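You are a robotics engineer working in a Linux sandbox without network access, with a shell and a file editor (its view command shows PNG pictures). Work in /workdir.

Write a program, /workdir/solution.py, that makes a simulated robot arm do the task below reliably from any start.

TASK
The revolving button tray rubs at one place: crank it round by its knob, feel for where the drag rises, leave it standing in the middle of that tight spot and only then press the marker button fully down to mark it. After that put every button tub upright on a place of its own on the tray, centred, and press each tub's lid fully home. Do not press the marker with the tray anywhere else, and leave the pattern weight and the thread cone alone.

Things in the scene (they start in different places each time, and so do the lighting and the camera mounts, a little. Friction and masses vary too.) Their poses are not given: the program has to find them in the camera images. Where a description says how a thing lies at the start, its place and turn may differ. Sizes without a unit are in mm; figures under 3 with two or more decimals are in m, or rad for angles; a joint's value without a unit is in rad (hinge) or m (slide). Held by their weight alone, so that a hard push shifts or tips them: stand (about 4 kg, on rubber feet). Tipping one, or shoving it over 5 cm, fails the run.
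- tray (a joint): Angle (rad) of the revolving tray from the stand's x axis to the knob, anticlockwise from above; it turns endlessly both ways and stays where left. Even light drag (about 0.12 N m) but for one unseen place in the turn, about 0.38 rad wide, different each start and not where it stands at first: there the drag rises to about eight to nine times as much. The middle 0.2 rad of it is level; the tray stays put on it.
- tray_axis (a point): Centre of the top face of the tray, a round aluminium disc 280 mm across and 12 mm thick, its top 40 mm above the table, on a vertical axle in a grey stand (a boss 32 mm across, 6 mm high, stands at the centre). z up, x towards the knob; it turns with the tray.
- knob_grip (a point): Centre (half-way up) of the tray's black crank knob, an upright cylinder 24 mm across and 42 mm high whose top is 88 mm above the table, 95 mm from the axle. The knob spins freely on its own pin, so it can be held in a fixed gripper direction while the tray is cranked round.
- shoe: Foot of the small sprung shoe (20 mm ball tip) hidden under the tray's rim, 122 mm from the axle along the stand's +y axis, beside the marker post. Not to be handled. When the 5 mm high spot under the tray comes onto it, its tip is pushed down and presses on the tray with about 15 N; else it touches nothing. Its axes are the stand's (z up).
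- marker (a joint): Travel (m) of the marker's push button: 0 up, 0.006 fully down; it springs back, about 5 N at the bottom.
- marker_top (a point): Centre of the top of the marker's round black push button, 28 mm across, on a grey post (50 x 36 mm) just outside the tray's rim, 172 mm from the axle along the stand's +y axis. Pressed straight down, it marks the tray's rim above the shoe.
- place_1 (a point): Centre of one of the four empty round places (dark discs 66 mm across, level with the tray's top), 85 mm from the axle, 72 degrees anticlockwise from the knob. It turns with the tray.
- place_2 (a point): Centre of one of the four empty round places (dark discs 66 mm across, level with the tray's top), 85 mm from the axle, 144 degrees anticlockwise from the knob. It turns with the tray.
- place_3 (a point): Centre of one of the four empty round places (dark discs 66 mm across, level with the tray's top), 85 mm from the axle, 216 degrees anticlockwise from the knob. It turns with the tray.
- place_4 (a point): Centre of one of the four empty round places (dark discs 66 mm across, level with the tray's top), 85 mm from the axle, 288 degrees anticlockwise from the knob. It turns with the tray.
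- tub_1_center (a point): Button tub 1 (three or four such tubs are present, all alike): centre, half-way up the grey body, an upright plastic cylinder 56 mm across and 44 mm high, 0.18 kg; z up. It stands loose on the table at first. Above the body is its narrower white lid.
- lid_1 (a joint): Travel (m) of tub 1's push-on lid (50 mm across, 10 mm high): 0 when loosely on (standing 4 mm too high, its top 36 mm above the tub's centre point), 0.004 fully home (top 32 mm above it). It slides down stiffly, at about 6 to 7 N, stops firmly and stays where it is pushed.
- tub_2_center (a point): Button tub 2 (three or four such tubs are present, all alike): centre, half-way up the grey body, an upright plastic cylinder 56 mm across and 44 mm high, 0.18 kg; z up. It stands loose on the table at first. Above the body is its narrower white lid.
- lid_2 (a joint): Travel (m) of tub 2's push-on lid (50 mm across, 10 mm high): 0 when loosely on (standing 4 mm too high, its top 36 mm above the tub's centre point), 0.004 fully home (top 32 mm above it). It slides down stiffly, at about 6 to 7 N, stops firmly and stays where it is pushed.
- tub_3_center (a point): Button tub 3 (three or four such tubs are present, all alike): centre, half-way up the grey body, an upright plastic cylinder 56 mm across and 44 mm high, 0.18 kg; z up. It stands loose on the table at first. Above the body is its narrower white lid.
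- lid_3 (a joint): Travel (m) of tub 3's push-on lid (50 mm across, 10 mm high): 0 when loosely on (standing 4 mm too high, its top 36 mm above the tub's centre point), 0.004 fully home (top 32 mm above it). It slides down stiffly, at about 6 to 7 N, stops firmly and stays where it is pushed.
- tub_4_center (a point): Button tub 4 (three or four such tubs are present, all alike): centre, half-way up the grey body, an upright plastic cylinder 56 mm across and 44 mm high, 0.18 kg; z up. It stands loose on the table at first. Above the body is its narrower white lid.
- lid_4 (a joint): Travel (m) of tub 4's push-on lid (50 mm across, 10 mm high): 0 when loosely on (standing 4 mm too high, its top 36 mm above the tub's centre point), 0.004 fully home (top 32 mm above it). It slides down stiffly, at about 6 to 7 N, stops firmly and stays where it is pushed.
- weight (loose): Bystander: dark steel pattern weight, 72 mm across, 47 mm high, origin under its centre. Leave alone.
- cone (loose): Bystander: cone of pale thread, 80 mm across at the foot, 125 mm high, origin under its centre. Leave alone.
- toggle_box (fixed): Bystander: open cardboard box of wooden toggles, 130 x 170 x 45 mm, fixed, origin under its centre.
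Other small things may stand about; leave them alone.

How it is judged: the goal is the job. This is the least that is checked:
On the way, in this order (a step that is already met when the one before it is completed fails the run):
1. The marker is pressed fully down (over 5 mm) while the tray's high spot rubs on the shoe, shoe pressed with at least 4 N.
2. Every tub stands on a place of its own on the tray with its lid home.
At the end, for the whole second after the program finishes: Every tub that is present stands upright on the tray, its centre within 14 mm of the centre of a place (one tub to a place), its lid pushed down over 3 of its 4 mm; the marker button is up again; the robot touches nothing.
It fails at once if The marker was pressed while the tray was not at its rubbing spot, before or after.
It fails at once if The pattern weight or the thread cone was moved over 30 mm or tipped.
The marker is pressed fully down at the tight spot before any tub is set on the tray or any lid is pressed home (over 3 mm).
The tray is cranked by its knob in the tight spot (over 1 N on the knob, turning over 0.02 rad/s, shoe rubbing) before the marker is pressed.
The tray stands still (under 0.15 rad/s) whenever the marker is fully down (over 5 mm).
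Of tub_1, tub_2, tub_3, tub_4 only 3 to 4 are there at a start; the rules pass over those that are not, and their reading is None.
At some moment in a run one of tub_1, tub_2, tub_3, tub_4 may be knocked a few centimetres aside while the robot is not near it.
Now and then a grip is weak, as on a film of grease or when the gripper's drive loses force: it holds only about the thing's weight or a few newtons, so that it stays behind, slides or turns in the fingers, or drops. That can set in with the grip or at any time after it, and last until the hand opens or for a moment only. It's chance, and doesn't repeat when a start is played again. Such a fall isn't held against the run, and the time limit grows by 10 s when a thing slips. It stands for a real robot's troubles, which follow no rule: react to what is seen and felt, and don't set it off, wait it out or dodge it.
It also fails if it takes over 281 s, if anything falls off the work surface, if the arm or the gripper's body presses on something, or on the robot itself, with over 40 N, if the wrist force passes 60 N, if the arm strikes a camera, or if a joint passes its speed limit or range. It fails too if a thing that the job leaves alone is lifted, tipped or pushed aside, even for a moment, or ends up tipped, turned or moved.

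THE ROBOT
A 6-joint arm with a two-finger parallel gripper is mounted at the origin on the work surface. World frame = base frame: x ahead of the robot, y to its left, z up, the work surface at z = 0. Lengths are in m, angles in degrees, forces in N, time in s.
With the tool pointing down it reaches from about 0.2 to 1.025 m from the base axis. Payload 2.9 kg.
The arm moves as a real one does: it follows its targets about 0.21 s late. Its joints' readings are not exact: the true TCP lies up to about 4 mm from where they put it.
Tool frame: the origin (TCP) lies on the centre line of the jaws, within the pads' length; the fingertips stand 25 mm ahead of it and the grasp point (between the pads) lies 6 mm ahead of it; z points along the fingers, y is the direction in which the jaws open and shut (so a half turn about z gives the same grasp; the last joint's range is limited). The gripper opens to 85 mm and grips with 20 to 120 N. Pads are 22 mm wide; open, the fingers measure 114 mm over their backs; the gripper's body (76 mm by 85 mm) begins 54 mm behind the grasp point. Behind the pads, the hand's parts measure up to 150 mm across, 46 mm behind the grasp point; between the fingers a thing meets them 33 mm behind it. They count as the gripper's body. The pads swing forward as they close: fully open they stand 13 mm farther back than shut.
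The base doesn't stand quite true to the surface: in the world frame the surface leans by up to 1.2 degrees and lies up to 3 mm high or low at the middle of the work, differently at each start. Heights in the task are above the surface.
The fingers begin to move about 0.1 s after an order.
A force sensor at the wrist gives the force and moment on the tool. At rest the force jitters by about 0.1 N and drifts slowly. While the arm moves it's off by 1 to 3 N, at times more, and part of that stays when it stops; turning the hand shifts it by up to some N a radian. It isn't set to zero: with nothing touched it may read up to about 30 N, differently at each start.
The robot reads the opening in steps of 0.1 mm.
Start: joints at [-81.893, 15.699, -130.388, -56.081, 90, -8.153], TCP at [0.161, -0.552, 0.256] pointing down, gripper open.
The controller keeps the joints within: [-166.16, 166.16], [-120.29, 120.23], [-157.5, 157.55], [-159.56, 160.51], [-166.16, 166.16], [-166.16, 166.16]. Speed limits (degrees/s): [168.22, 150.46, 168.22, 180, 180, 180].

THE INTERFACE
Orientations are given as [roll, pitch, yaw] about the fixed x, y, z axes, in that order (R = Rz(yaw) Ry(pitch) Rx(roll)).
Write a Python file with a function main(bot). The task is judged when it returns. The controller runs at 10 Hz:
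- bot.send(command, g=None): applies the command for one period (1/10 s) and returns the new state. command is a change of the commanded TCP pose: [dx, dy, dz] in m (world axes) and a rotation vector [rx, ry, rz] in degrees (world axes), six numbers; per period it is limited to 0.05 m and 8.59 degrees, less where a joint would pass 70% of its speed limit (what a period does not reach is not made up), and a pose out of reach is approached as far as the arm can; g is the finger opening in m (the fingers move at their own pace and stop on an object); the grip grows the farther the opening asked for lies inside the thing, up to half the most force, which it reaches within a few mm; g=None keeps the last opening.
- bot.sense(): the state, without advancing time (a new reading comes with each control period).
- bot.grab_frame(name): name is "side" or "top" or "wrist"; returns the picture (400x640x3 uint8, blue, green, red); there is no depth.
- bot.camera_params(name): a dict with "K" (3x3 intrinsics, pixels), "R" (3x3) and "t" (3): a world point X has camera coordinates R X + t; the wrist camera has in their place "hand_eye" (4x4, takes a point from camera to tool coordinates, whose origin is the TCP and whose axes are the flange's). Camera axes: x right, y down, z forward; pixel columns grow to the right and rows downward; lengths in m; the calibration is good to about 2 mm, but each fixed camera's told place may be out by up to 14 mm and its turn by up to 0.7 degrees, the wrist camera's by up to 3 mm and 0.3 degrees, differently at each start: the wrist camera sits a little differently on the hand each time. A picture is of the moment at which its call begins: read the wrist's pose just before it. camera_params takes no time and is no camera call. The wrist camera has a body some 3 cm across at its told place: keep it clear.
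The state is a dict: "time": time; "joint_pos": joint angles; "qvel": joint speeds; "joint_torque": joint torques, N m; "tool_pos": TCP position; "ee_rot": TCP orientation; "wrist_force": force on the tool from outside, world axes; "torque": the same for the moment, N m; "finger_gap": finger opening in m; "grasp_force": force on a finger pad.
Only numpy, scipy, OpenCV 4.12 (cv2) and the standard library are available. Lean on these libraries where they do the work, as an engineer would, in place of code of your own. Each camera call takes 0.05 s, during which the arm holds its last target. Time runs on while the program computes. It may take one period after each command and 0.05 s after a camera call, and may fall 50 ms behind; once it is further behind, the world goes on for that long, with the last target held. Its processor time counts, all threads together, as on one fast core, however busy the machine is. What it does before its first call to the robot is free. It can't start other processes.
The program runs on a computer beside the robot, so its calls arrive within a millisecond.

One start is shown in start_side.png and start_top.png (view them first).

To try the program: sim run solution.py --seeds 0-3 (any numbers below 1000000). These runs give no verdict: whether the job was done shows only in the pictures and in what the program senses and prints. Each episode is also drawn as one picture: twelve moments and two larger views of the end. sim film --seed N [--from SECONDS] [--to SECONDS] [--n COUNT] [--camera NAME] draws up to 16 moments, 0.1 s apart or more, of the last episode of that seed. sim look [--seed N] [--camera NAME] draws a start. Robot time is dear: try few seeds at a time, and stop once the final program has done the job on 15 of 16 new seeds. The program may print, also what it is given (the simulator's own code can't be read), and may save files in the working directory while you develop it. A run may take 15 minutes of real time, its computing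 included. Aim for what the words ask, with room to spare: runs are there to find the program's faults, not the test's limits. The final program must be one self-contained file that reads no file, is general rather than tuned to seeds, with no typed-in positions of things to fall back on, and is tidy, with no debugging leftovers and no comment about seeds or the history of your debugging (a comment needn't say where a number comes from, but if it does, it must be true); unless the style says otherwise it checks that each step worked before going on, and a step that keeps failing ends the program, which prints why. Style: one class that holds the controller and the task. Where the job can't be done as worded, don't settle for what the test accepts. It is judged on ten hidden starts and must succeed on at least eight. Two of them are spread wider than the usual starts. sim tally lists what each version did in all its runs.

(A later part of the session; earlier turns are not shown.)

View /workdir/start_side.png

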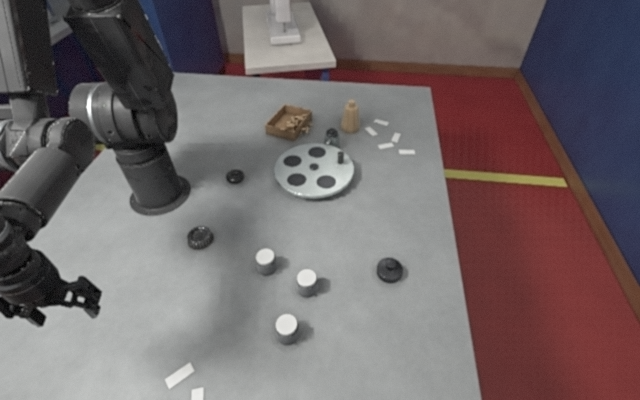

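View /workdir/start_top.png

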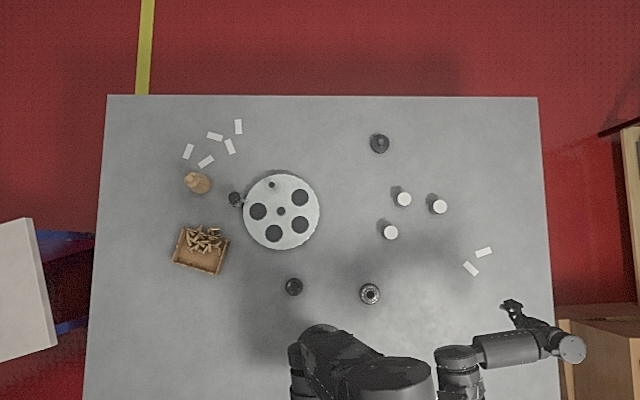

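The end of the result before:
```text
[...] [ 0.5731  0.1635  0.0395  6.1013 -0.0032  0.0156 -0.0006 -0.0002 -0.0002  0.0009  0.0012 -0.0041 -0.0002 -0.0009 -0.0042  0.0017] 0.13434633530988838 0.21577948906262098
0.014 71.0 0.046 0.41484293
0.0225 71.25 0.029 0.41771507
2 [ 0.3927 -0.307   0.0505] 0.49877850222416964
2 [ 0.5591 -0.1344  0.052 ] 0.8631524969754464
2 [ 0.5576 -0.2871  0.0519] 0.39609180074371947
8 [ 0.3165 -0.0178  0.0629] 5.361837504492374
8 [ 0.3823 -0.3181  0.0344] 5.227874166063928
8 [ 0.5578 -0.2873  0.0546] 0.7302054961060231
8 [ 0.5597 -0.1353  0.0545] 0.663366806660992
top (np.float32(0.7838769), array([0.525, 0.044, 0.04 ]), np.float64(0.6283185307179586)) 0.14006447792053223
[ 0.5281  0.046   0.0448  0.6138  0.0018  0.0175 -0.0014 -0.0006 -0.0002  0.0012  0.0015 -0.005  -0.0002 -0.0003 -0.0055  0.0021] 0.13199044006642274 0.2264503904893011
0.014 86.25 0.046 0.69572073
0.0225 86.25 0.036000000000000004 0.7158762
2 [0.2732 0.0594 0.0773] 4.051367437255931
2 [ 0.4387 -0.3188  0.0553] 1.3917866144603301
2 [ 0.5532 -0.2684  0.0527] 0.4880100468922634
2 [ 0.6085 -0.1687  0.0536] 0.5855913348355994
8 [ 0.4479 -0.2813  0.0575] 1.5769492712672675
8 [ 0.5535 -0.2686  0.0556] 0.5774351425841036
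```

```bash
cd /workdir; cat > base.py <<'E'
"""Find and mark the button tray's tight spot, then load the tubs and close their lids.

Lengths are in m, forces in N and angles in rad, except where the robot's interface wants degrees.
"""
from collections import namedtuple

import cv2
import numpy as np
from scipy import ndimage
from scipy.optimize import least_squares
from scipy.spatial.transform import Rotation

# The things, with heights above the table.
TRAY_RADIUS, TRAY_TOP = 0.140, 0.040
PLACE_RADIUS, PLACE_ORBIT = 0.033, 0.085
PLACE_ANGLES = np.radians([72, 144, 216, 288])
KNOB_RADIUS, KNOB_ORBIT, KNOB_TOP = 0.012, 0.095, 0.088
BUTTON_RADIUS, BUTTON_ORBIT = 0.014, 0.172
TUB_RADIUS, LID_RADIUS, LID_TOP, LID_TRAVEL = 0.028, 0.025, 0.058, 0.004
SPOT_WIDTH = 0.38

# The robot.
PERIOD = 0.1
FINGERTIP = 0.025           # shut fingertips ahead of the TCP
FULL_OPEN = 0.085
WRIST_OFFSET = 0.0815       # TCP beside the plane of the arm
WRIST_RANGE = np.radians(150)
SAFE_HEIGHT = 0.175         # TCP height at which the fingers clear everything on the table
UP = np.array([0.0, 0.0, 1.0])

# A picture with its log brightness, its intrinsics and the camera-to-world transform.
View = namedtuple("View", "image shade K pose")


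def heading(angle):
    """Horizontal unit vector(s) at the given angle(s) from the x axis."""
    angle = np.asarray(angle, float)
    return np.stack([np.cos(angle), np.sin(angle), np.zeros_like(angle)], -1)


def spokes(count):
    return heading(np.arange(count) * 2 * np.pi / count)


def wrap(angle):
    return (angle + np.pi) % (2 * np.pi) - np.pi


def bearing(vector):
    return np.arctan2(vector[1], vector[0])


def span(vector):
    """Horizontal length(s)."""
    return np.linalg.norm(np.asarray(vector)[..., :2], axis=-1)


def transform(rotation, position):
    matrix = np.eye(4)
    matrix[:3, :3], matrix[:3, 3] = rotation, position
    return matrix


def project(view, points):
    rays = (points - view.pose[:3, 3]) @ view.pose[:3, :3] @ view.K.T
    return rays[..., :2] / np.maximum(rays[..., 2:], 1e-6)


def back_project(K, pose, pixels, height):
    """Where the pixels' rays meet the plane z = height."""
    rays = np.c_[pixels, np.ones(len(pixels))] @ np.linalg.inv(K).T @ pose[:3, :3].T
    return pose[:3, 3] + rays * (height - pose[2, 3]) / rays[:, 2:]


def sample(view, points, layer=None):
    """Log brightness (or another image layer) at world points; NaN outside the picture."""
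    pixels = project(view, points)
    return ndimage.map_coordinates(view.shade if layer is None else layer,
                                   [pixels[..., 1], pixels[..., 0]], order=1, cval=np.nan)


def level_grid(low, high, height, pitch):
    x, y = np.mgrid[low[0]:high[0]:pitch, low[1]:high[1]:pitch]
    return np.stack([x, y, np.full_like(x, height)], -1)


def shifted(chart, offset, pitch):
    """A chart over a level grid, read at a horizontal offset from each cell."""
    return np.roll(chart, tuple(-np.round(offset[:2] / pitch).astype(int)), (0, 1))


def disc_contrast(chart, pitch, inner, outer):
    """By how much an inner ring about each cell exceeds an outer one in nearly all directions."""
    steps = [shifted(chart, e * inner, pitch) - shifted(chart, e * outer, pitch) for e in spokes(16)]
    return np.partition(np.nan_to_num(steps), 3, axis=0)[3]


def peaks(grid, score, least, apart):
    """Grid points of the separate maxima of a score, the best first."""
    strong = score > least
    points, found = grid[strong][np.argsort(-score[strong])], []
    while len(points):
        found.append(points[0])
        points = points[span(points - points[0]) > apart]
    return found


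def rim_pixels(view, centre, radius, reach, bright):
    """Pixels of the sharpest edge near the rim of a level disc, bright or dark."""
    radii = radius + np.arange(-reach, reach, 0.00025)
    points = centre + spokes(48)[:, None] * radii[:, None]
    slope = ndimage.gaussian_filter1d(np.exp(sample(view, points)), 3, axis=1, order=1)
    seen = np.flatnonzero(np.isfinite(slope).all(1))
    return project(view, points[seen, (-slope if bright else slope)[seen].argmax(1)])


class ButtonTrayTask:
    """Controller and task. A step that cannot be completed raises RuntimeError with the reason."""

    def __init__(self, bot):
        self.bot = bot
        self.state = bot.sense()
        self.position = np.array(self.state["tool_pos"])    # commanded pose
        self.rotation = self.tool_rotation()
        self.yaw = np.radians(self.state["ee_rot"][2])
        self.force_zero = np.array(self.state["wrist_force"])
        self.hand_eye = np.array(bot.camera_params("wrist")["hand_eye"])
        self.axis = None                                    # centre of the tray's top
        self.tray_angle = None                              # world bearing of the knob
        self.lean = Rotation.identity()
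        self.button = None
        self.bystanders = []                                # (centre, radius)

    def log(self, text):
        print(f"[{self.state['time']:5.1f} s] {text}")

    # ---------------------------------------------------------------- motion

    @property
    def tool(self):
        return np.array(self.state["tool_pos"])

    @property
    def force(self):
        return self.state["wrist_force"] - self.force_zero

    def tool_rotation(self):
        return Rotation.from_euler("xyz", self.state["ee_rot"], degrees=True)

    def step(self, position=None, yaw=None, opening=None):
        """Command a tool-down pose for one period."""
        position = self.position if position is None else np.array(position)
        self.yaw = self.yaw if yaw is None else yaw
        rotation = Rotation.from_euler("xyz", [np.pi, 0, self.yaw])
        turn = (rotation * self.rotation.inv()).as_rotvec(degrees=True)
        self.state = self.bot.send(np.r_[position - self.position, turn], opening)
        self.position, self.rotation = position, rotation

    def hold(self, periods):
        """Stand still and return the mean force."""
        forces = []
        for _ in range(periods):
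            self.step()
            forces.append(self.force)
        return np.mean(forces, 0)

    def settle(self):
        self.hold(3)
        for _ in range(10):
            if np.abs(self.state["qvel"]).max() < 0.6:
                break
            self.step()

    def tare(self):
        self.settle()
        self.force_zero = self.force_zero + self.hold(3)

    def glide(self, target, yaw=None, speed=0.3):
        """Poses, one per period, of a straight move that starts and ends softly."""
        start, start_yaw = self.position, self.yaw
        turn = 0.0 if yaw is None else yaw - start_yaw
        length = np.linalg.norm(target - start)
        duration = max(np.pi / 2 * length / speed, 2.0 * np.sqrt(length), 1.1 * abs(turn), PERIOD)
        shares = (1 - np.cos(np.linspace(0, np.pi, int(np.ceil(duration / PERIOD)) + 1)[1:])) / 2
        return [(start + share * (target - start), start_yaw + share * turn) for share in shares]

    def move(self, target, yaw=None, speed=0.3, opening=None):
        for position, angle in self.glide(target, yaw, speed):
            self.step(position, angle, opening)

    def rise(self, height):
        if self.position[2] < height - 1e-4:
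            self.move(np.r_[self.position[:2], height])

    def travel(self, target, yaw, opening=None, height=SAFE_HEIGHT):
        """Go up, across and down to the target."""
        self.rise(height)
        self.move(np.r_[target[:2], max(target[2], height)], yaw, opening=opening)
        if target[2] < height:
            self.move(target)

    def set_jaws(self, opening):
        self.step(opening=opening)
        self.hold(2)
        for _ in range(15):
            gap = self.state["finger_gap"]
            self.step()
            if abs(self.state["finger_gap"] - gap) < 0.0003:
                break

    @staticmethod
    def neutral_yaw(point):
        """Yaw of the hand above a point with the last joint in the middle of its range."""
        return bearing(point) - np.arcsin(WRIST_OFFSET / span(point))

    # ---------------------------------------------------------------- vision

    def capture(self, name):
        params = self.bot.camera_params(name)
        if name == "wrist":
            self.state = self.bot.sense()
            pose = transform(self.tool_rotation().as_matrix(), self.tool) @ self.hand_eye
        else:
            pose = np.linalg.inv(transform(params["R"], params["t"]))
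        image = self.bot.grab_frame(name)
        shade = np.log(cv2.cvtColor(image, cv2.COLOR_BGR2GRAY).astype(np.float32) + 10)
        return View(image, shade, np.array(params["K"]), pose)

    def look_at(self, point, height, yaw):
        """Wrist picture with the point in the part that the fingers leave free."""
        ahead = 0.17 * (height - self.hand_eye[2, 3] - point[2]) - self.hand_eye[0, 3]
        self.travel(np.r_[point[:2], height] + ahead * heading(yaw), yaw, FULL_OPEN)
        self.settle()
        return self.capture("wrist")

    def on_tray(self, orbit, angle, height=TRAY_TOP):
        """World point(s) from cylinder coordinates about the axle, heights above the table."""
        local = orbit * heading(angle) + np.multiply.outer(height - TRAY_TOP, UP)
        return self.axis + local @ self.lean.as_matrix().T

    def places(self):
        return self.on_tray(PLACE_ORBIT, self.tray_angle + PLACE_ANGLES)

    @staticmethod
    def match_tray(view, low, high, height):
        """Rough centre and angle of the pattern of four dark places, or None."""
        pitch = 0.003
        grid = level_grid(low, high, height, pitch)
        dark = disc_contrast(-sample(view, grid), pitch, PLACE_RADIUS - 0.008, PLACE_RADIUS + 0.008)
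        dark = ndimage.gaussian_filter(dark, 1)
        best, match = 0.12, None
        for angle in np.radians(np.arange(-180, 180, 3)):
            score = np.min([shifted(dark, PLACE_ORBIT * e, pitch) for e in heading(angle + PLACE_ANGLES)], 0)
            if score.max() > best:
                best, match = score.max(), (grid.reshape(-1, 3)[score.argmax()], angle)
        return match

    def fit_tray(self, views):
        """Fit the tray's pose and the wrist camera's mount to the rims of the places.

        Returns the views with corrected poses and the median misfit in mm.
        """
        def mount(x):
            return transform(Rotation.from_rotvec(x[9:12]).as_matrix(), x[6:9])

        def misfit(x):
            turn = Rotation.from_rotvec([x[4], x[5], 0]) * Rotation.from_rotvec(x[3] * UP)
            to_tray, fix = np.linalg.inv(transform(turn.as_matrix(), x[:3])), mount(x)
            errors = [span(back_project(view.K, to_tray @ view.pose @ fix, pixels, 0) - centre) - PLACE_RADIUS
                      for view, view_rims in zip(views, rims)
                      for pixels, centre in zip(view_rims, PLACE_ORBIT * heading(PLACE_ANGLES))]
            return np.r_[np.concatenate(errors) / 0.001, x[4:6] / 0.015, x[6:9] / 0.002, x[9:12] / 0.003]

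        x, corrected = np.r_[self.axis, self.tray_angle, np.zeros(8)], views
        for reach in (0.010, 0.004):
            rims = [[rim_pixels(view, place, PLACE_RADIUS, reach, False) for place in self.places()]
                    for view in corrected]
            fit = least_squares(misfit, x, loss="soft_l1", x_scale=0.001, max_nfev=25)
            x = fit.x
            self.axis, self.tray_angle, self.lean = x[:3], x[3], Rotation.from_rotvec([x[4], x[5], 0])
            corrected = [view._replace(pose=view.pose @ mount(x)) for view in views]
        return mount(x), np.median(np.abs(fit.fun))

    def match_button(self, views, angles):
        """Best place for the button's rim on its circle about the axle, and the rim's contrast."""
        centres = self.on_tray(BUTTON_ORBIT, angles[:, None], np.arange(0.06, 0.11, 0.0015)[None])
        rays = spokes(24)
        inside, outside = (centres[:, :, None] + rays * (BUTTON_RADIUS + d) for d in (-0.0012, 0.0012))
        edge = np.mean([np.nan_to_num(np.minimum(np.abs(sample(v, inside) - sample(v, outside)), 0.15))
                        for v in views], 0)
        score = np.sqrt(edge).mean(-1) ** 2
        return centres.reshape(-1, 3)[score.argmax()], score.max()
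E
cat base.py - > t1.py <<'E'

def main(bot):
    import pickle
    np.set_printoptions(precision=4,suppress=True,linewidth=200)
    s=ButtonTrayTask(bot);L=[]
    st=s.step
    def step(*a,**k):
        st(*a,**k);L.append(np.r_[s.state['time'],s.position,s.tool,s.force,s.state['finger_gap'],s.state['grasp_force']])
    s.step=step
    s.axis,s.tray_angle=s.match_tray(s.capture('top'),(.15,-.7),(.95,.7),.04)
    n=s.neutral_yaw(s.axis)
    V=[s.look_at(s.axis,h,n+np.radians(y)) for h,y in ((.3,-80),(.22,0),(.3,90))]
    s.axis,s.tray_angle=s.match_tray(V[1],s.axis-.18,s.axis+.18,.04)
    M,e=s.fit_tray(V);s.hand_eye=s.hand_eye@M;V=[v._replace(pose=v.pose@M) for v in V]
    print(s.axis,s.tray_angle,s.lean.as_rotvec(),M,e);s.step();s.log('fit')
    b,sc=s.match_button(V,np.radians(np.arange(0,360,.5)));print(b,sc);s.step();s.log('btn')
    a=s.tray_angle
    s.travel(s.on_tray(.095,a,.125),a,.05);s.tare();s.move(s.on_tray(.095,a,.078),speed=.08);s.settle()
    s.set_jaws(.018);print('grip',s.force,s.state['finger_gap'],s.state['grasp_force'])
    dr=dz=0
    for d in [1]*230+[-1]*60:
        a+=.03*d;e=heading(bearing(s.tool-s.axis));F=s.force
        dr+=np.clip(F@e*1.5e-5,-3e-4,3e-4);dz+=np.clip(F[2]*.8e-5,-3e-4,3e-4)
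        s.step(s.on_tray(.095+dr,a,.078+dz))
        if np.linalg.norm(F)>32: print('abort');break
    s.settle();s.set_jaws(.05);s.rise(.175)
    s.travel(s.axis+UP*.042,s.yaw,0);s.tare();s.log('touch')
    for i in range(100):
        s.step(s.position-UP*.0003)
        if s.force[2]>.7:print(L[-1])
        if s.force[2]>12:break
    for i in range(12):s.step();print(L[-1])
    s.rise(.15)
    pickle.dump((np.array(L),s.axis),open('d/log.pk','wb'))
E
sim run t1.py --seeds 1
cat > pl.py <<'E'
import numpy as np,cv2
def plot(panels,fn='m.png',W=1500,H=220):
    out=[]
    for name,x,ys in panels:
        im=np.full((H,W,3),255,'u1');ys=np.atleast_2d(ys);lo,hi=ys.min(),ys.max()+1e-9
        X=lambda v:60+(v-x.min())/np.ptp(x)*(W-70);Y=lambda v:H-20-(v-lo)/(hi-lo)*(H-35)
        for v in np.linspace(lo,hi,5):cv2.line(im,(60,int(Y(v))),(W,int(Y(v))),(220,)*3);cv2.putText(im,'%.2f'%v,(0,int(Y(v))),0,.4,0)
        for v in np.linspace(x.min(),x.max(),15):cv2.putText(im,'%.2f'%v,(int(X(v))-15,H-4),0,.4,0)
        for y,c in zip(ys,[(0,0,255),(0,150,0),(255,0,0)]):cv2.polylines(im,[np.c_[X(x),Y(y)].astype('i4')],False,c,1,16)
        cv2.putText(im,name,(70,12),0,.5,0);out.append(im)
    cv2.imwrite(fn,np.vstack(out))
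E
python3 -c "
from pl import *;import pickle
L,c=pickle.load(open('d/log.pk','rb'));L=L[(L[:,6]<.095)&(L[:,10]>.01)]
d=L[:,4:7]-c;a=np.unwrap(np.arctan2(d[:,1],d[:,0]));t=L[:,0]
plot([('Ft Fr Fz',t,[-L[:,7]*np.sin(a)+L[:,8]*np.cos(a),L[:,7]*np.cos(a)+L[:,8]*np.sin(a),L[:,9]]),('a',t,a),('r',t,[np.hypot(*d.T[:2])*1e3,np.hypot(*(L[:,1:4]-c).T[:2])*1e3]),('z',t,L[:,[6,3]].T*1e3),('gap',t,[L[:,10]*1e3,L[:,11]])])"
```

View /workdir/m.png

```text
seed 1: ran (26.89 s, 0.29 s of it while the program computed)
  peaks (forces smoothed over 0.04 s; joint_speed as a share of its limit): {'wrist_N': 36.47, 'joint_speed': 0.43}
  printed:
    [0.575  0.0593 0.0394] 0.18046147103682958 [0.003  0.0162 0.    ] [[ 1.     -0.0001  0.0034  0.0003]
     [ 0.0001  1.     -0.0001 -0.0021]
     [-0.0034  0.0001  1.     -0.0005]
     [ 0.      0.      0.      1.    ]] 0.15083090829273033
    [  9.3 s] fit
    [0.5017 0.2144 0.0866] 0.10575176
    [  9.6 s] btn
    grip [-5.1326 -2.2108  4.9501] 0.022624000000000002 58.43293011188507
    abort
    [ 19.9 s] touch
    [23.6917  0.575   0.0593  0.07    0.5754  0.059   0.0714 -3.7883  0.3648  8.2607  0.      4.0674]
    [23.7917  0.575   0.0593  0.0697  0.5755  0.059   0.0713 -9.9819  0.0994 16.2958  0.      7.966 ]
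    [ 23.8917   0.575    0.0593   0.0697   0.5755   0.059    0.0713 -16.3622  -0.1027  24.2781   0.      11.9242]
    [ 23.9917   0.575    0.0593   0.0697   0.5755   0.059    0.0712 -20.597   -0.0829  28.9238   0.      14.2585]
    [ 24.0917   0.575    0.0593   0.0697   0.5756   0.059    0.0713 -10.6422   0.65    22.8514  -0.      11.0503]
    [ 24.1917   0.575    0.0593   0.0697   0.5757   0.059    0.0713 -11.3189   0.8469  22.8986  -0.      11.2471]
    [ 24.2917   0.575    0.0593   0.0697   0.5757   0.059    0.0713 -11.9232   0.7725  23.3928  -0.      11.5174]
    [ 24.3917   0.575    0.0593   0.0697   0.5757   0.059    0.0713 -11.905    0.8579  23.4103  -0.      11.5186]
    [ 24.4917   0.575    0.0593   0.0697   0.5757   0.059    0.0713 -11.7274   0.9115  23.3735  -0.      11.5186]
    [ 24.5917   0.575    0.0593   0.0697   0.5757   0.059    0.0713 -11.7989   0.7884  23.252   -0.      11.519 ]
    [ 24.6917   0.575    0.0593   0.0697   0.5757   0.059    0.0713 -11.8275   0.8519  23.331   -0.      11.5189]
    [ 24.7917   0.575    0.0593   0.0697   0.5757   0.059    0.0713 -11.8032   0.8757  23.4374  -0.      11.5186]
    [ 24.8917   0.575    0.0593   0.0697   0.5757   0.059    0.0713 -11.9138   0.8062  23.4232  -0.      11.5189]
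    [ 24.9917   0.575    0.0593   0.0697   0.5757   0.059    0.0713 -11.8437   0.9445  23.2986  -0.      11.5189]
seed 1 drawn, picture: /workdir/pics/film_5_1.png
1 run
```

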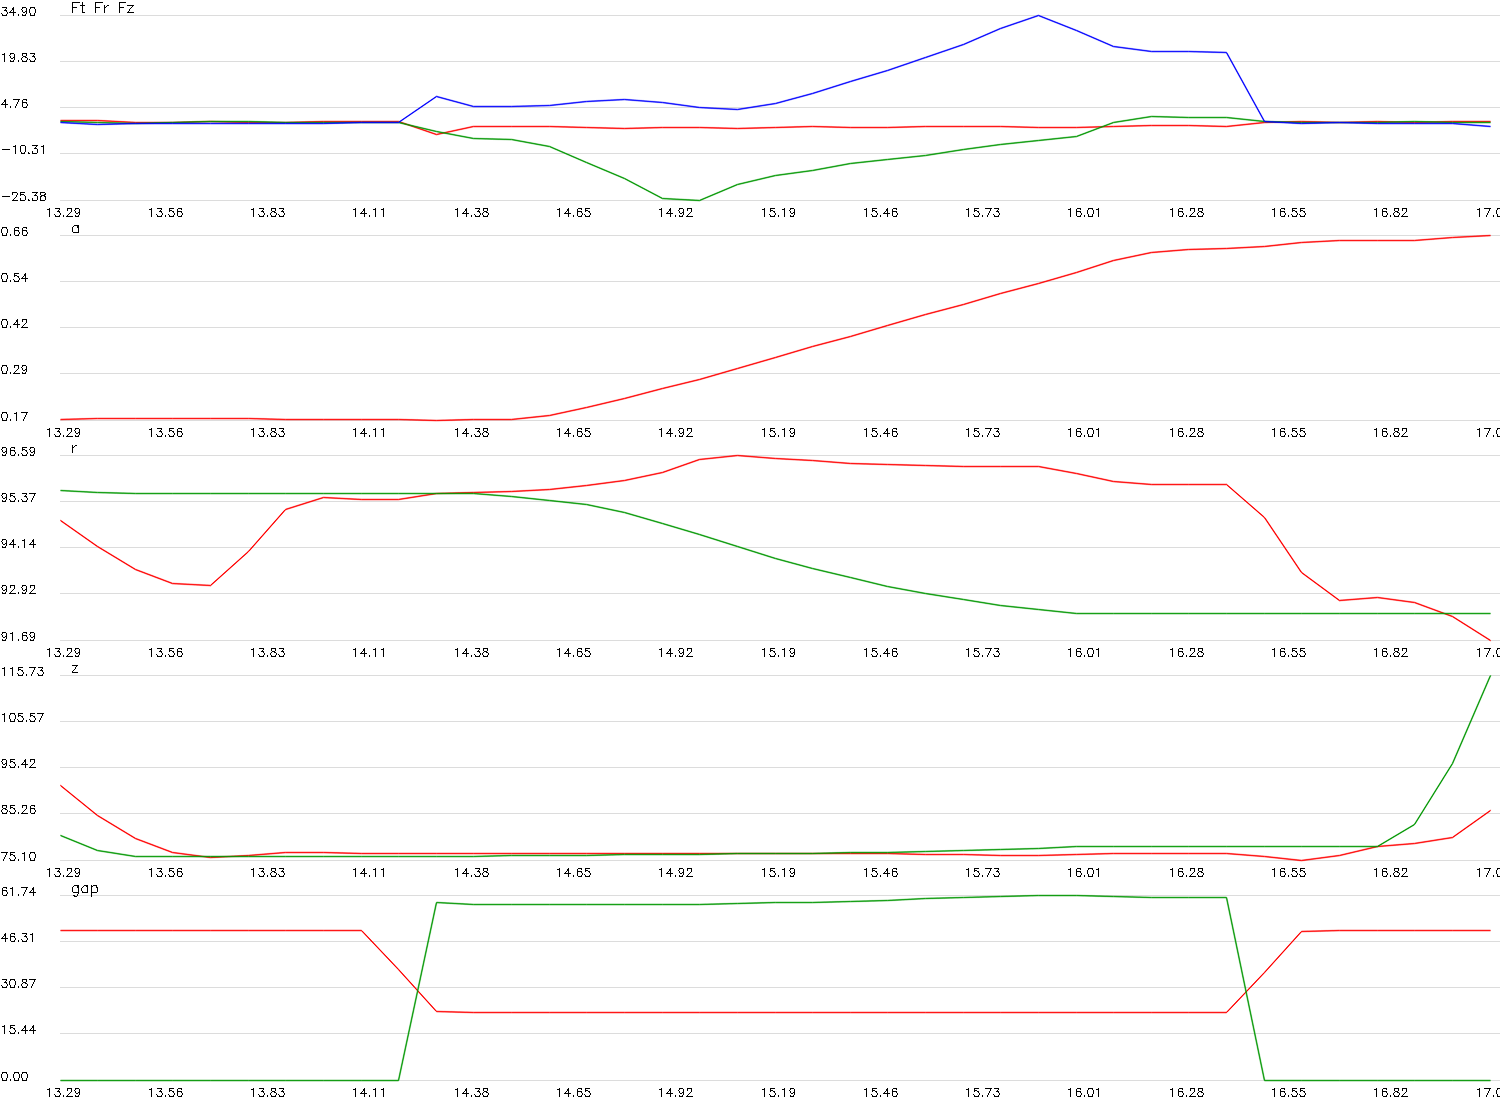

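```bash
cd /workdir; python3 - <<'E'
s=open('base.py').read()
s=s.replace("TUB_RADIUS, LID_RADIUS, LID_TOP, LID_TRAVEL = 0.028, 0.025, 0.058, 0.004\nSPOT_WIDTH = 0.38\n",
"""TUB_RADIUS, LID_TOP, LID_TRAVEL = 0.028, 0.058, 0.004
LID_RADIUS = 0.0246         # of the lid's top face as the cameras see it
TIGHT_DRAG = 4.5            # on the knob: between the light drag (1.3) and the tight spot's (11)
""").replace("BUTTON_RADIUS, BUTTON_ORBIT = 0.014, 0.172","BUTTON_RADIUS, BUTTON_ORBIT, BUTTON_TRAVEL, POST_RADIUS = 0.014, 0.172, 0.006, 0.036")
s=s.replace("UP = np","""KNOB_GRIP = 0.078           # TCP above the table when it holds the knob
TUB_GRIP = 0.016            # TCP below the top of the lid when it holds a tub
TUB_OPEN = 0.076            # jaw opening around a tub
REACH_LOW, REACH_HIGH = (0.10, -0.75), (0.98, 0.70)     # corners of the area that is searched
UP = np""").replace("np.radians(150)","np.radians(155)")
s=s.replace("Returns the views with corrected poses and","Returns the correction of the mount and")
s=s.replace('''class ButtonTrayTask:''','''def fit_disc(view, centre, radius, bright):
    """Centre in space of a level disc of known size near a guess, or None if there is none."""
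    def misfit(x):
        return (span(back_project(view.K, view.pose, pixels, x[2]) - x) - radius) / 0.0005

    for reach in (0.007, 0.003):
        pixels = rim_pixels(view, centre, radius, reach, bright)
        if len(pixels) < 32:
            return None
        fit = least_squares(misfit, centre, loss="cauchy", x_scale=0.001, max_nfev=30)
        centre = fit.x
    return centre if np.sum(np.abs(fit.fun) < 2) >= 30 else None


def colourfulness(view):
    return cv2.cvtColor(cv2.blur(view.image, (5, 5)), cv2.COLOR_BGR2HSV)[..., 1] / 255.0


def lid_candidates(view, low, high, height, least):
    """Rough centres of white, lid-sized discs at a height."""
    pitch = 0.003
    grid = level_grid(low, high, height, pitch)
    score = disc_contrast(sample(view, grid), pitch, LID_RADIUS - 0.006, LID_RADIUS + 0.005)
    return peaks(grid, score * (sample(view, grid, colourfulness(view)) < 0.22), least, 0.04)


class ButtonTrayTask:''')
s=s.replace("        self.button = None\n","        self.button = None                                  # centre of the marker button's top\n        self.tubs = []                                      # centres of the lids' tops\n        self.tub_count = 0\n")
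s+='''
    def find_bystanders(self, view, shift):
        """Round dark things and coloured things beside the tray, as circles to keep away from."""
        pitch = 0.005
        grid = level_grid(REACH_LOW, REACH_HIGH, 0.025, pitch)
        beside = span(grid + shift - self.axis) > TRAY_RADIUS + 0.02
        dark = disc_contrast(-sample(view, grid), pitch, 0.022, 0.048)
        dark *= beside & (span(grid + shift - self.button) > 0.05)
        colour = ndimage.minimum_filter(np.nan_to_num(sample(view, grid, colourfulness(view))), 3)
        colour *= beside & (span(grid - self.axis) < 0.35)
        return ([(point + shift, 0.042) for point in peaks(grid, dark, 0.15, 0.06)]
                + [(point + shift, 0.025) for point in peaks(grid, colour, 0.3, 0.02)])

    def survey_scene(self):
        """Find everything roughly from above, then the tray and the marker exactly from the wrist."""
        for _ in range(3):
            top = self.capture("top")
            match = self.match_tray(top, REACH_LOW, REACH_HIGH, TRAY_TOP)
            if match:
                break
        else:
            raise RuntimeError("the tray is not to be seen from above")
        rough = match[0]
        lids = lid_candidates(top, REACH_LOW, REACH_HIGH, LID_TOP, 0.2)[:4]
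        for extra in (0.0, 0.04):
            views = [self.look_at(rough, height + extra, self.neutral_yaw(rough) + turn)
                     for height, turn in ((0.30, -1.4), (0.23, 0.0), (0.30, 1.4))]
            match = self.match_tray(views[1], rough - 0.2, rough + 0.2, TRAY_TOP)
            if not match:
                continue
            self.axis, self.tray_angle = match
            mount, misfit = self.fit_tray(views)
            views = [view._replace(pose=view.pose @ mount) for view in views]
            self.button, contrast = self.match_button(views, np.radians(np.arange(0, 360, 0.5)))
            if misfit < 0.6 and contrast > 0.025:
                break
        else:
            raise RuntimeError("the wrist camera cannot make out the tray and the marker")
        self.hand_eye = self.hand_eye @ mount
        shift = (self.axis - rough) * [1, 1, 0]
        self.tubs, self.tub_count = [lid + shift for lid in lids], max(len(lids), 3)
        self.bystanders = self.find_bystanders(top, shift)
        self.log(f"tray at {self.axis.round(4)} (misfit {misfit:.2f} mm), "
                 f"marker at {self.button.round(4)} (contrast {contrast:.3f}), {len(lids)} tubs")

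    def measure_tray_angle(self):
        """Look at the empty tray; its angle keeps counting whole turns."""
        for height in (0.23, 0.28):
            view = self.look_at(self.axis, height, self.easy_yaw(self.axis))
            match = self.match_tray(view, self.axis - 0.16, self.axis + 0.16, self.axis[2])
            if match:
                if span(match[0] - self.axis) > 0.008:
                    raise RuntimeError("the stand has shifted")
                self.tray_angle += wrap(match[1] - self.tray_angle)
                self.refine_tray_angle(view)
                return
        raise RuntimeError("the tray's places are not to be seen")

    def refine_tray_angle(self, view):
        """Correct the tray's angle from the empty places that the view shows."""
        errors = []
        for place in self.free_places():
            seen = fit_disc(view, place, PLACE_RADIUS, False) if self.in_clear_view(view, place) else None
            if seen is not None and abs(seen[2] - place[2]) < 0.008:
                errors.append(wrap(bearing(seen - self.axis) - bearing(place - self.axis)))
        if errors:
            self.tray_angle += np.mean(errors)

    @staticmethod
    def in_clear_view(view, point):
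        """Whether a point is well inside the wrist picture and above the fingers in it."""
        column, row = project(view, point)
        return 90 < column < 550 and 45 < row < 228

    def find_lids(self, view, about, reach):
        """Lids of upright tubs, on the table or on the tray, within reach of a point."""
        lids = []
        table = self.on_tray(span(about - self.axis), bearing(about - self.axis), 0.0)[2]
        for height in (table + LID_TOP, table + TRAY_TOP + LID_TOP):
            for guess in lid_candidates(view, about - reach, about + reach, height, 0.08)[:8]:
                lid = fit_disc(view, guess, LID_RADIUS, True)
                if (lid is not None and abs(lid[2] - height) < 0.02
                        and all(span(lid - other) > 0.03 for other in lids)):
                    lids.append(lid)
        return lids

    def survey_tubs(self, point, height=0.24):
        """Look round a point and bring the list of tubs up to date with what is there."""
        view = self.look_at(point, height, self.easy_yaw(point))
        seen = self.find_lids(view, point, 0.25)
        self.tubs = seen + [tub for tub in self.tubs if not self.in_clear_view(view, tub)
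                            and all(span(tub - lid) > 0.045 for lid in seen)]
        return view

    # ---------------------------------------------------------------- planning

    def easy_yaw(self, point):
        """The yaw nearest to the present one that is comfortable anywhere near a point."""
        neutral = self.neutral_yaw(point)
        return np.clip(self.yaw, neutral - 2.0, neutral + 2.0)

    def obstacles(self):
        """Circles round everything that the low hand or a carried tub must not touch."""
        knob = self.on_tray(KNOB_ORBIT, self.tray_angle)
        return (self.bystanders + [(self.button, POST_RADIUS), (knob, KNOB_RADIUS)]
                + [(tub, TUB_RADIUS) for tub in self.tubs])

    def clear_yaw(self, point, obstacles):
        """Yaw that gives the fingers room beside a point, with little turning."""
        yaws = self.neutral_yaw(point) + np.radians(np.arange(-120, 121, 4))
        fingers = point + heading(yaws + np.pi / 2)[:, None] * np.array([-0.05, -0.035, 0.035, 0.05])[:, None]
        room = np.min([span(fingers - centre).min(1) - radius for centre, radius in obstacles], 0)
        return yaws[np.argmax(np.minimum(room, 0.045) - 0.002 * np.abs(yaws - self.yaw))]

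    def low_route(self, start, goal):
        """Waypoints of the shortest way, with at most one bend, between the obstacles; or None."""
        middle = (start + goal) / 2
        bends = np.vstack([goal, level_grid(middle - 0.24, middle + 0.24, 0.0, 0.015).reshape(-1, 3)])
        clear = (span(bends) > 0.28) & (span(bends) < 0.8)
        for centre, radius in self.obstacles():
            needed = min(radius + 0.06, span(start - centre) - 0.002, span(goal - centre) - 0.002)
            for end in (start, goal):
                leg, offset = (bends - end)[:, :2], (centre - end)[:2]
                share = np.clip(leg @ offset / (span(leg) ** 2 + 1e-12), 0, 1)
                clear &= span(share[:, None] * leg - offset) >= needed
        if clear[0]:
            return [goal]
        bends = bends[clear]
        return [bends[np.argmin(span(bends - start) + span(bends - goal))], goal] if len(bends) else None

    # ---------------------------------------------------------------- the tight spot

    def take_knob(self, angle_ahead):
        """Hold the knob lightly, pads square to its travel, with room to turn to the given angle.

        The pads push the knob round; the light grip lets it creep on them instead of binding.
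        """
        middle = (self.tray_angle + angle_ahead) / 2
        yaw = self.tray_angle - np.pi * np.round((middle - self.neutral_yaw(self.axis)) / np.pi)
        self.travel(self.on_tray(KNOB_ORBIT, self.tray_angle, KNOB_TOP + 0.035), yaw, 0.055)
        self.settle()
        self.move(self.on_tray(KNOB_ORBIT, self.tray_angle, KNOB_GRIP), speed=0.08)
        self.step(opening=0.032)
        self.tare()
        for opening in np.arange(0.026, 0.020, -0.0002):
            self.step(opening=opening)
            if self.state["grasp_force"] > 2.0:
                break
        self.hold(2)
        return self.holds_knob()

    def holds_knob(self):
        return abs(self.state["finger_gap"] - 2 * KNOB_RADIUS) < 0.003

    def leave_knob(self):
        self.set_jaws(0.045)
        self.rise(SAFE_HEIGHT)

    def crank(self, goal, rate, past_spot=False):
        """Turn the tray to an angle, or only until it has passed the tight spot.

        Returns rows of (angle, drag on the knob), or None if the knob was lost or is jammed.
        """
        start = self.tray_angle
        sense, yaw_offset = np.sign(goal - start), self.yaw - start
        count = int(np.ceil(abs(goal - start) / (rate * PERIOD)))
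        trace = []
        for angle in np.r_[np.linspace(start, goal, count + 1)[1:], goal, goal]:
            self.step(self.on_tray(KNOB_ORBIT, angle, KNOB_GRIP), angle + yaw_offset)
            self.tray_angle = angle
            actual = angle + wrap(bearing(self.tool - self.on_tray(0.0, 0.0, KNOB_GRIP)) - angle)
            trace.append((actual, -sense * self.force @ heading(actual + np.pi / 2)))
            if np.linalg.norm(self.force) > 32 or not self.holds_knob():
                return None
            tight = np.array(trace)[:, 1] > TIGHT_DRAG
            if past_spot and tight[-20:].sum() >= 4 and not tight[-2:].any():
                break
        return np.array(trace)

    @staticmethod
    def tight_stretch(trace):
        """First angle, last angle and drag of the longest stretch of high drag, or None."""
        if trace is None:
            return None
        drag = ndimage.median_filter(trace[:, 1], 3)
        if np.sum(drag > TIGHT_DRAG) < 3:
            return None
        level = np.median(drag[drag > TIGHT_DRAG])
        runs, _ = ndimage.label(drag > 0.55 * level)
        angles = trace[runs == 1 + np.bincount(runs)[1:].argmax(), 0]
        return angles.min(), angles.max(), level

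    def search_spot(self):
        """Crank on by up to a good half turn; the rough middle of the tight spot, or None."""
        goal = self.tray_angle + 3.4
        if not self.take_knob(goal):
            return None
        goal = min(goal, self.tray_angle + self.wrist_room(1))
        stretch = self.tight_stretch(self.crank(goal, 0.35, past_spot=True))
        return np.mean(stretch[:2]) if stretch else None

    def wrist_room(self, sense):
        """How far the hand can go on turning with the tray in a sense (1 or -1)."""
        swing = np.arcsin(KNOB_ORBIT / span(self.axis))
        return WRIST_RANGE - swing - sense * (self.yaw - self.neutral_yaw(self.axis))

    def centre_on_spot(self, rough):
        """Feel across the tight spot both ways and stop in its middle; that angle, or None."""
        low, high = rough - 0.34, rough + 0.38
        if high - self.tray_angle > self.wrist_room(1) or self.tray_angle - low > self.wrist_room(-1):
            self.leave_knob()
            if not self.take_knob(rough):
                return None
        if self.crank(high, 0.3) is None:
            return None
        ends = []
        for goal in (low, high):
            stretch = self.tight_stretch(self.crank(goal, 0.16))
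            if not stretch or not 0.15 < stretch[1] - stretch[0] < 0.5:
                return None
            self.log("drag of {2:.1f} N from {0:.3f} to {1:.3f} rad".format(*stretch))
            ends += stretch[:2]
        trace = self.crank(np.mean(ends), 0.16)
        self.settle()
        return np.mean(ends) if trace is not None and np.median(trace[-5:, 1]) > TIGHT_DRAG else None

    def park_on_spot(self):
        """Leave the tray standing in the middle of its tight spot."""
        for _ in range(7):
            rough = self.search_spot()
            middle = None if rough is None else self.centre_on_spot(rough)
            self.settle()
            self.leave_knob()
            self.measure_tray_angle()
            if middle is not None and abs(self.tray_angle - middle) < 0.05:
                self.log(f"tight spot's middle at {middle:.3f} rad, tray left at {self.tray_angle:.3f} rad")
                return
        raise RuntimeError("the tray could not be brought to its tight spot; the marker was not pressed")

    # ---------------------------------------------------------------- pressing

    def lower_until(self, force, slow_below, floor, slow):
        """Lower the hand until it meets a force. Returns rows of (height, force) up to then."""
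        trace = [(self.tool[2], 0.0)]
        while trace[-1][1] < force and self.position[2] > floor:
            near = self.position[2] < slow_below or trace[-1][1] > 2.0
            self.step(self.position - UP * PERIOD * (slow if near else 0.005))
            trace.append((self.tool[2], self.force[2]))
        return np.array(trace)

    def press(self, top, stroke, force, height=SAFE_HEIGHT):
        """Push with shut fingers to a firm stop; whether that lay about a stroke below the top."""
        touch = top[2] + FINGERTIP
        others = [(centre, radius) for centre, radius in self.obstacles() if span(centre - top) > 0.02]
        self.travel(np.r_[top[:2], touch + 0.02], self.clear_yaw(top, others), 0.0, height)
        self.move(np.r_[top[:2], touch + 0.007], speed=0.04)
        self.tare()
        trace = self.lower_until(force, touch, touch - stroke - 0.008, 0.0015)
        self.step(self.position + UP * 0.0002)
        held = self.hold(4)[2]
        depth = touch - self.tool[2]
        felt = trace[np.flatnonzero(trace[:, 1] < 1.0)[-1], 0] - self.tool[2]
        self.log(f"pressed: travel felt {felt * 1000:.1f} mm, {depth * 1000:.1f} mm below the top as seen, "
                 f"{held:.1f} N")
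        self.move(self.position + UP * 0.025, speed=0.08)
        return trace[-1, 1] >= force and max(felt, depth) > stroke - 0.001

    def press_marker(self):
        for force in (9.0, 13.0):
            if self.press(self.button, BUTTON_TRAVEL, force):
                return
        raise RuntimeError("the marker button does not go fully down")

    def close_lids(self):
        for lid in sorted(filter(self.is_seated, self.tubs), key=lambda tub: bearing(tub - self.axis)):
            top = self.on_tray(PLACE_ORBIT, bearing(lid - self.axis), TRAY_TOP + LID_TOP)
            top[:2] = lid[:2]
            if not any(self.press(top, LID_TRAVEL, force, top[2] + FINGERTIP + 0.02) for force in (11.0, 16.0)):
                raise RuntimeError("a lid does not go fully home")

    # ---------------------------------------------------------------- the tubs

    def off_centre(self, tub):
        return span(self.places() + self.lean.apply(UP * LID_TOP) - tub).min()

    def is_seated(self, tub):
        return self.off_centre(tub) < 0.006

    def free_places(self):
        return [place for place in self.places() if all(span(place - tub) > 0.066 for tub in self.tubs)]

    def choose_place(self, tub):
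        """The nearest free place for a tub on the tray; else fill from the back, shunning the marker."""
        free = sorted(self.free_places(), key=lambda place: -span(place - self.button))
        if not free:
            raise RuntimeError("no place on the tray is free")
        if span(tub - self.axis) < TRAY_RADIUS:
            return min(free, key=lambda place: span(place - tub))
        needed = max(self.tub_count - sum(map(self.is_seated, self.tubs)), 1)
        return max(free[:needed], key=lambda place: span(place - tub))

    def holds_tub(self):
        return 0.044 < self.state["finger_gap"] < 0.064

    def lid_in_hand(self):
        """Offset from the TCP to the held tub's lid as the wrist camera sees it, or None."""
        view = self.capture("wrist")
        for sag in np.arange(0.0, 0.04, 0.006):
            lid = fit_disc(view, self.tool + UP * (TUB_GRIP - sag), LID_RADIUS, True)
            if lid is not None and span(lid - self.tool) < 0.015:
                return lid - self.tool
        return None

    def grasp_tub(self, tub):
        """Check the tub's place from just above it and close on its body."""
        obstacles = self.obstacles()
        if span(tub - self.axis) > TRAY_RADIUS:
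            obstacles.append((self.axis, TRAY_RADIUS))
        self.travel(tub + UP * 0.05, self.clear_yaw(tub, obstacles), FULL_OPEN)
        self.tare()
        near = [lid for lid in self.find_lids(self.capture("wrist"), tub, 0.06) if span(lid - tub) < 0.012]
        if not near:
            return False
        self.move(near[0] + UP * 0.025, opening=TUB_OPEN)
        for position, _ in self.glide(near[0] - UP * TUB_GRIP, speed=0.06):
            self.step(position)
            if np.linalg.norm(self.force) > 8:
                self.step(self.tool + UP * 0.005)
                return False
        self.settle()
        self.step(opening=0.062)
        self.step(opening=0.056)
        self.set_jaws(0.04)
        return self.holds_tub()

    def carry(self, target, yaw=None):
        """Move the held tub, stopping if the jaws move; whether it is still in the hand."""
        gap = self.state["finger_gap"]
        for position, angle in self.glide(target, yaw, 0.22):
            self.step(position, angle)
            if abs(self.state["finger_gap"] - gap) > 0.003:
                self.hold(3)
                if not self.holds_tub():
                    return False
                self.log("the tub has slid in the fingers")
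                self.move(self.position + UP * 0.015)
                return self.carry(target + UP * 0.015, yaw)
        return self.holds_tub()

    def deliver_tub(self, tub):
        """Carry the grasped tub to a place and stand it there; whether it arrived in the hand."""
        place = self.choose_place(tub)
        route, yaw = self.low_route(tub, place), self.clear_yaw(place, self.obstacles())
        height = place[2] + LID_TOP - TUB_GRIP + (0.03 if route else 0.095)
        if not (self.carry(np.r_[self.position[:2], height])
                and all(self.carry(np.r_[point[:2], self.position[2]], yaw) for point in route or [place])):
            return False
        self.settle()
        offset = self.lid_in_hand()
        if not self.holds_tub():
            return False
        seat = place + self.lean.apply(UP * LID_TOP) - (UP * TUB_GRIP if offset is None else offset)
        self.move(seat + UP * (0.03 if offset is None else 0.009), speed=0.06)
        self.tare()
        trace = self.lower_until(3.0, seat[2] + 0.002, seat[2] - 0.008, 0.0025)
        self.step(self.position + UP * 0.0004)
        arrived = self.holds_tub() and trace[-1, 1] >= 3.0
        self.set_jaws(TUB_OPEN)
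        self.move(self.position + UP * 0.045, speed=0.1)
        return arrived

    def search_tubs(self):
        """Look for missing tubs from above with the arm out of the way."""
        aside = np.r_[0.45 * heading(bearing(self.axis) - 1.3)[:2], 0.28]
        self.travel(aside, self.easy_yaw(aside), FULL_OPEN)
        self.settle()
        for lid in lid_candidates(self.capture("top"), REACH_LOW, REACH_HIGH, LID_TOP, 0.12)[:6]:
            if span(lid) > 0.25 and all(span(lid - tub) > 0.045 for tub in self.tubs):
                self.survey_tubs(lid)
        self.survey_tray()

    def survey_tray(self):
        self.refine_tray_angle(self.survey_tubs(self.axis + UP * LID_TOP, 0.36))

    def load_tubs(self):
        """Move tubs until each is seen standing centred on a place."""
        searches = 0
        for _ in range(14):
            loose = [tub for tub in self.tubs if not self.is_seated(tub)]
            if not loose:
                if len(self.tubs) >= self.tub_count or searches == 2:
                    return
                searches += 1
                self.search_tubs()
                continue
            expected = min(loose, key=lambda tub: span(tub - self.axis))
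            self.survey_tubs(expected)
            self.tubs.sort(key=lambda tub: span(tub - expected))
            if not self.tubs or span(self.tubs[0] - expected) > 0.06 or self.is_seated(self.tubs[0]):
                continue
            tub = self.tubs.pop(0)
            if self.grasp_tub(tub) and self.deliver_tub(tub):
                self.survey_tray()
                offsets = [round(1000 * float(self.off_centre(t)), 1) for t in self.tubs
                           if span(t - self.axis) < TRAY_RADIUS]
                self.log(f"tub set down; the tubs on the tray are {offsets} mm off centre")
            else:
                self.log("the tub is not in the hand as it should be; looking for it")
                self.set_jaws(TUB_OPEN)
                self.survey_tubs(np.r_[self.tool[:2], LID_TOP], 0.3)
        raise RuntimeError("the tubs keep failing to reach their places")

    def run(self):
        self.survey_scene()
        self.park_on_spot()
        self.press_marker()
        self.load_tubs()
        for _ in range(2):
            self.close_lids()
            self.survey_tray()
            seated = sum(map(self.is_seated, self.tubs))
            if seated == len(self.tubs) >= self.tub_count:
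                self.log(f"done: tight spot marked, {seated} tubs centred on their places, lids home")
                return
            self.load_tubs()
        raise RuntimeError(f"only {seated} of {self.tub_count} tubs are seen standing on their places")


def main(bot):
    task = ButtonTrayTask(bot)
    try:
        task.run()
    except RuntimeError as reason:
        task.log(f"stopped: {reason}")
        task.rise(SAFE_HEIGHT)
        task.settle()
'''
open('solution.py','w').write(s)
E
cat > dbg_tail.py <<'E'

_main=main
def main(bot):
    import pickle
    np.set_printoptions(precision=4,suppress=True,linewidth=200)
    C=ButtonTrayTask;L=[];V=[];EV=[]
    st,cp=C.step,C.capture
    def step(s,*a,**k):
        st(s,*a,**k);L.append(np.r_[s.state['time'],s.position,s.tool,s.force,s.state['finger_gap'],s.state['grasp_force'],s.state['joint_pos']]);V[:1]=[s.axis]
    def cap(s,n):
        v=cp(s,n);EV.append((s.state['time'],n,v.image,v.K,v.pose));return v
    C.step,C.capture=step,cap
    def tr(n):
        f=getattr(C,n)
        def g(s,*a,**k):
            r=f(s,*a,**k);s.log(f"   {n} {a if n=='grasp_tub' else ''} -> {r} gap {s.state['finger_gap']:.4f} gf {s.state['grasp_force']:.1f}");return r
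        setattr(C,n,g)
    for n in 'take_knob search_spot lid_in_hand grasp_tub low_route'.split():tr(n)
    try:_main(bot)
    finally:
        fn='d/r_%d.pk'%(abs(bot.camera_params('top')['t'][0])*1e6);print(fn)
        pickle.dump((np.array(L),V[0],EV),open(fn,'wb'))
E
cat solution.py dbg_tail.py > dbg.py; time sim run dbg.py --seeds 1
```

```text
seed 1: ran (193.57 s, 0.62 s of it while the program computed)
  peaks (forces smoothed over 0.04 s; joint_speed as a share of its limit): {'wrist_N': 33.61, 'joint_speed': 0.46}
  printed:
    [  9.2 s] tray at [0.575  0.0593 0.0394] (misfit 0.16 mm), marker at [0.5018 0.2145 0.0895] (contrast 0.129), 4 tubs
    [ 18.7 s]    take_knob  -> True gap 0.0237 gf 7.3
    [ 28.7 s]    search_spot  -> None gap 0.0236 gf 14.6
    [ 38.9 s]    take_knob  -> True gap 0.0237 gf 7.2
    [ 40.0 s]    search_spot  -> 3.9203266059318254 gap 0.0237 gf 5.9
    [ 49.0 s]    take_knob  -> True gap 0.0237 gf 4.6
    [ 54.8 s] drag of 9.7 N from 3.747 to 4.053 rad
    [ 59.6 s] drag of 7.0 N from 3.737 to 4.012 rad
    [ 72.8 s]    take_knob  -> True gap 0.0235 gf 4.7
    [ 81.4 s]    search_spot  -> None gap 0.0235 gf 23.3
    [ 92.5 s]    take_knob  -> True gap 0.0237 gf 7.2
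    [102.5 s]    search_spot  -> 10.154671527420092 gap 0.0236 gf 15.0
    [108.5 s] drag of 8.0 N from 10.034 to 10.329 rad
    [113.3 s] drag of 8.6 N from 9.996 to 10.306 rad
    [126.7 s]    take_knob  -> True gap 0.0235 gf 4.7
    [135.4 s]    search_spot  -> None gap 0.0235 gf 23.1
    [146.6 s]    take_knob  -> True gap 0.0237 gf 7.2
    [156.6 s]    search_spot  -> 16.437725273129388 gap 0.0236 gf 15.4
    [162.5 s] drag of 8.0 N from 16.313 to 16.618 rad
    [167.2 s] drag of 8.9 N from 16.277 to 16.587 rad
    [180.3 s]    take_knob  -> True gap 0.0235 gf 6.0
    [189.0 s]    search_spot  -> None gap 0.0235 gf 23.1
    [191.9 s] stopped: the tray could not be brought to its tight spot; the marker was not pressed
    d/r_35812.pk
seed 1 drawn, picture: /workdir/pics/film_6_1.png
1 run

real	4m40.996s
user	0m0.033s
sys	0m0.033s
```

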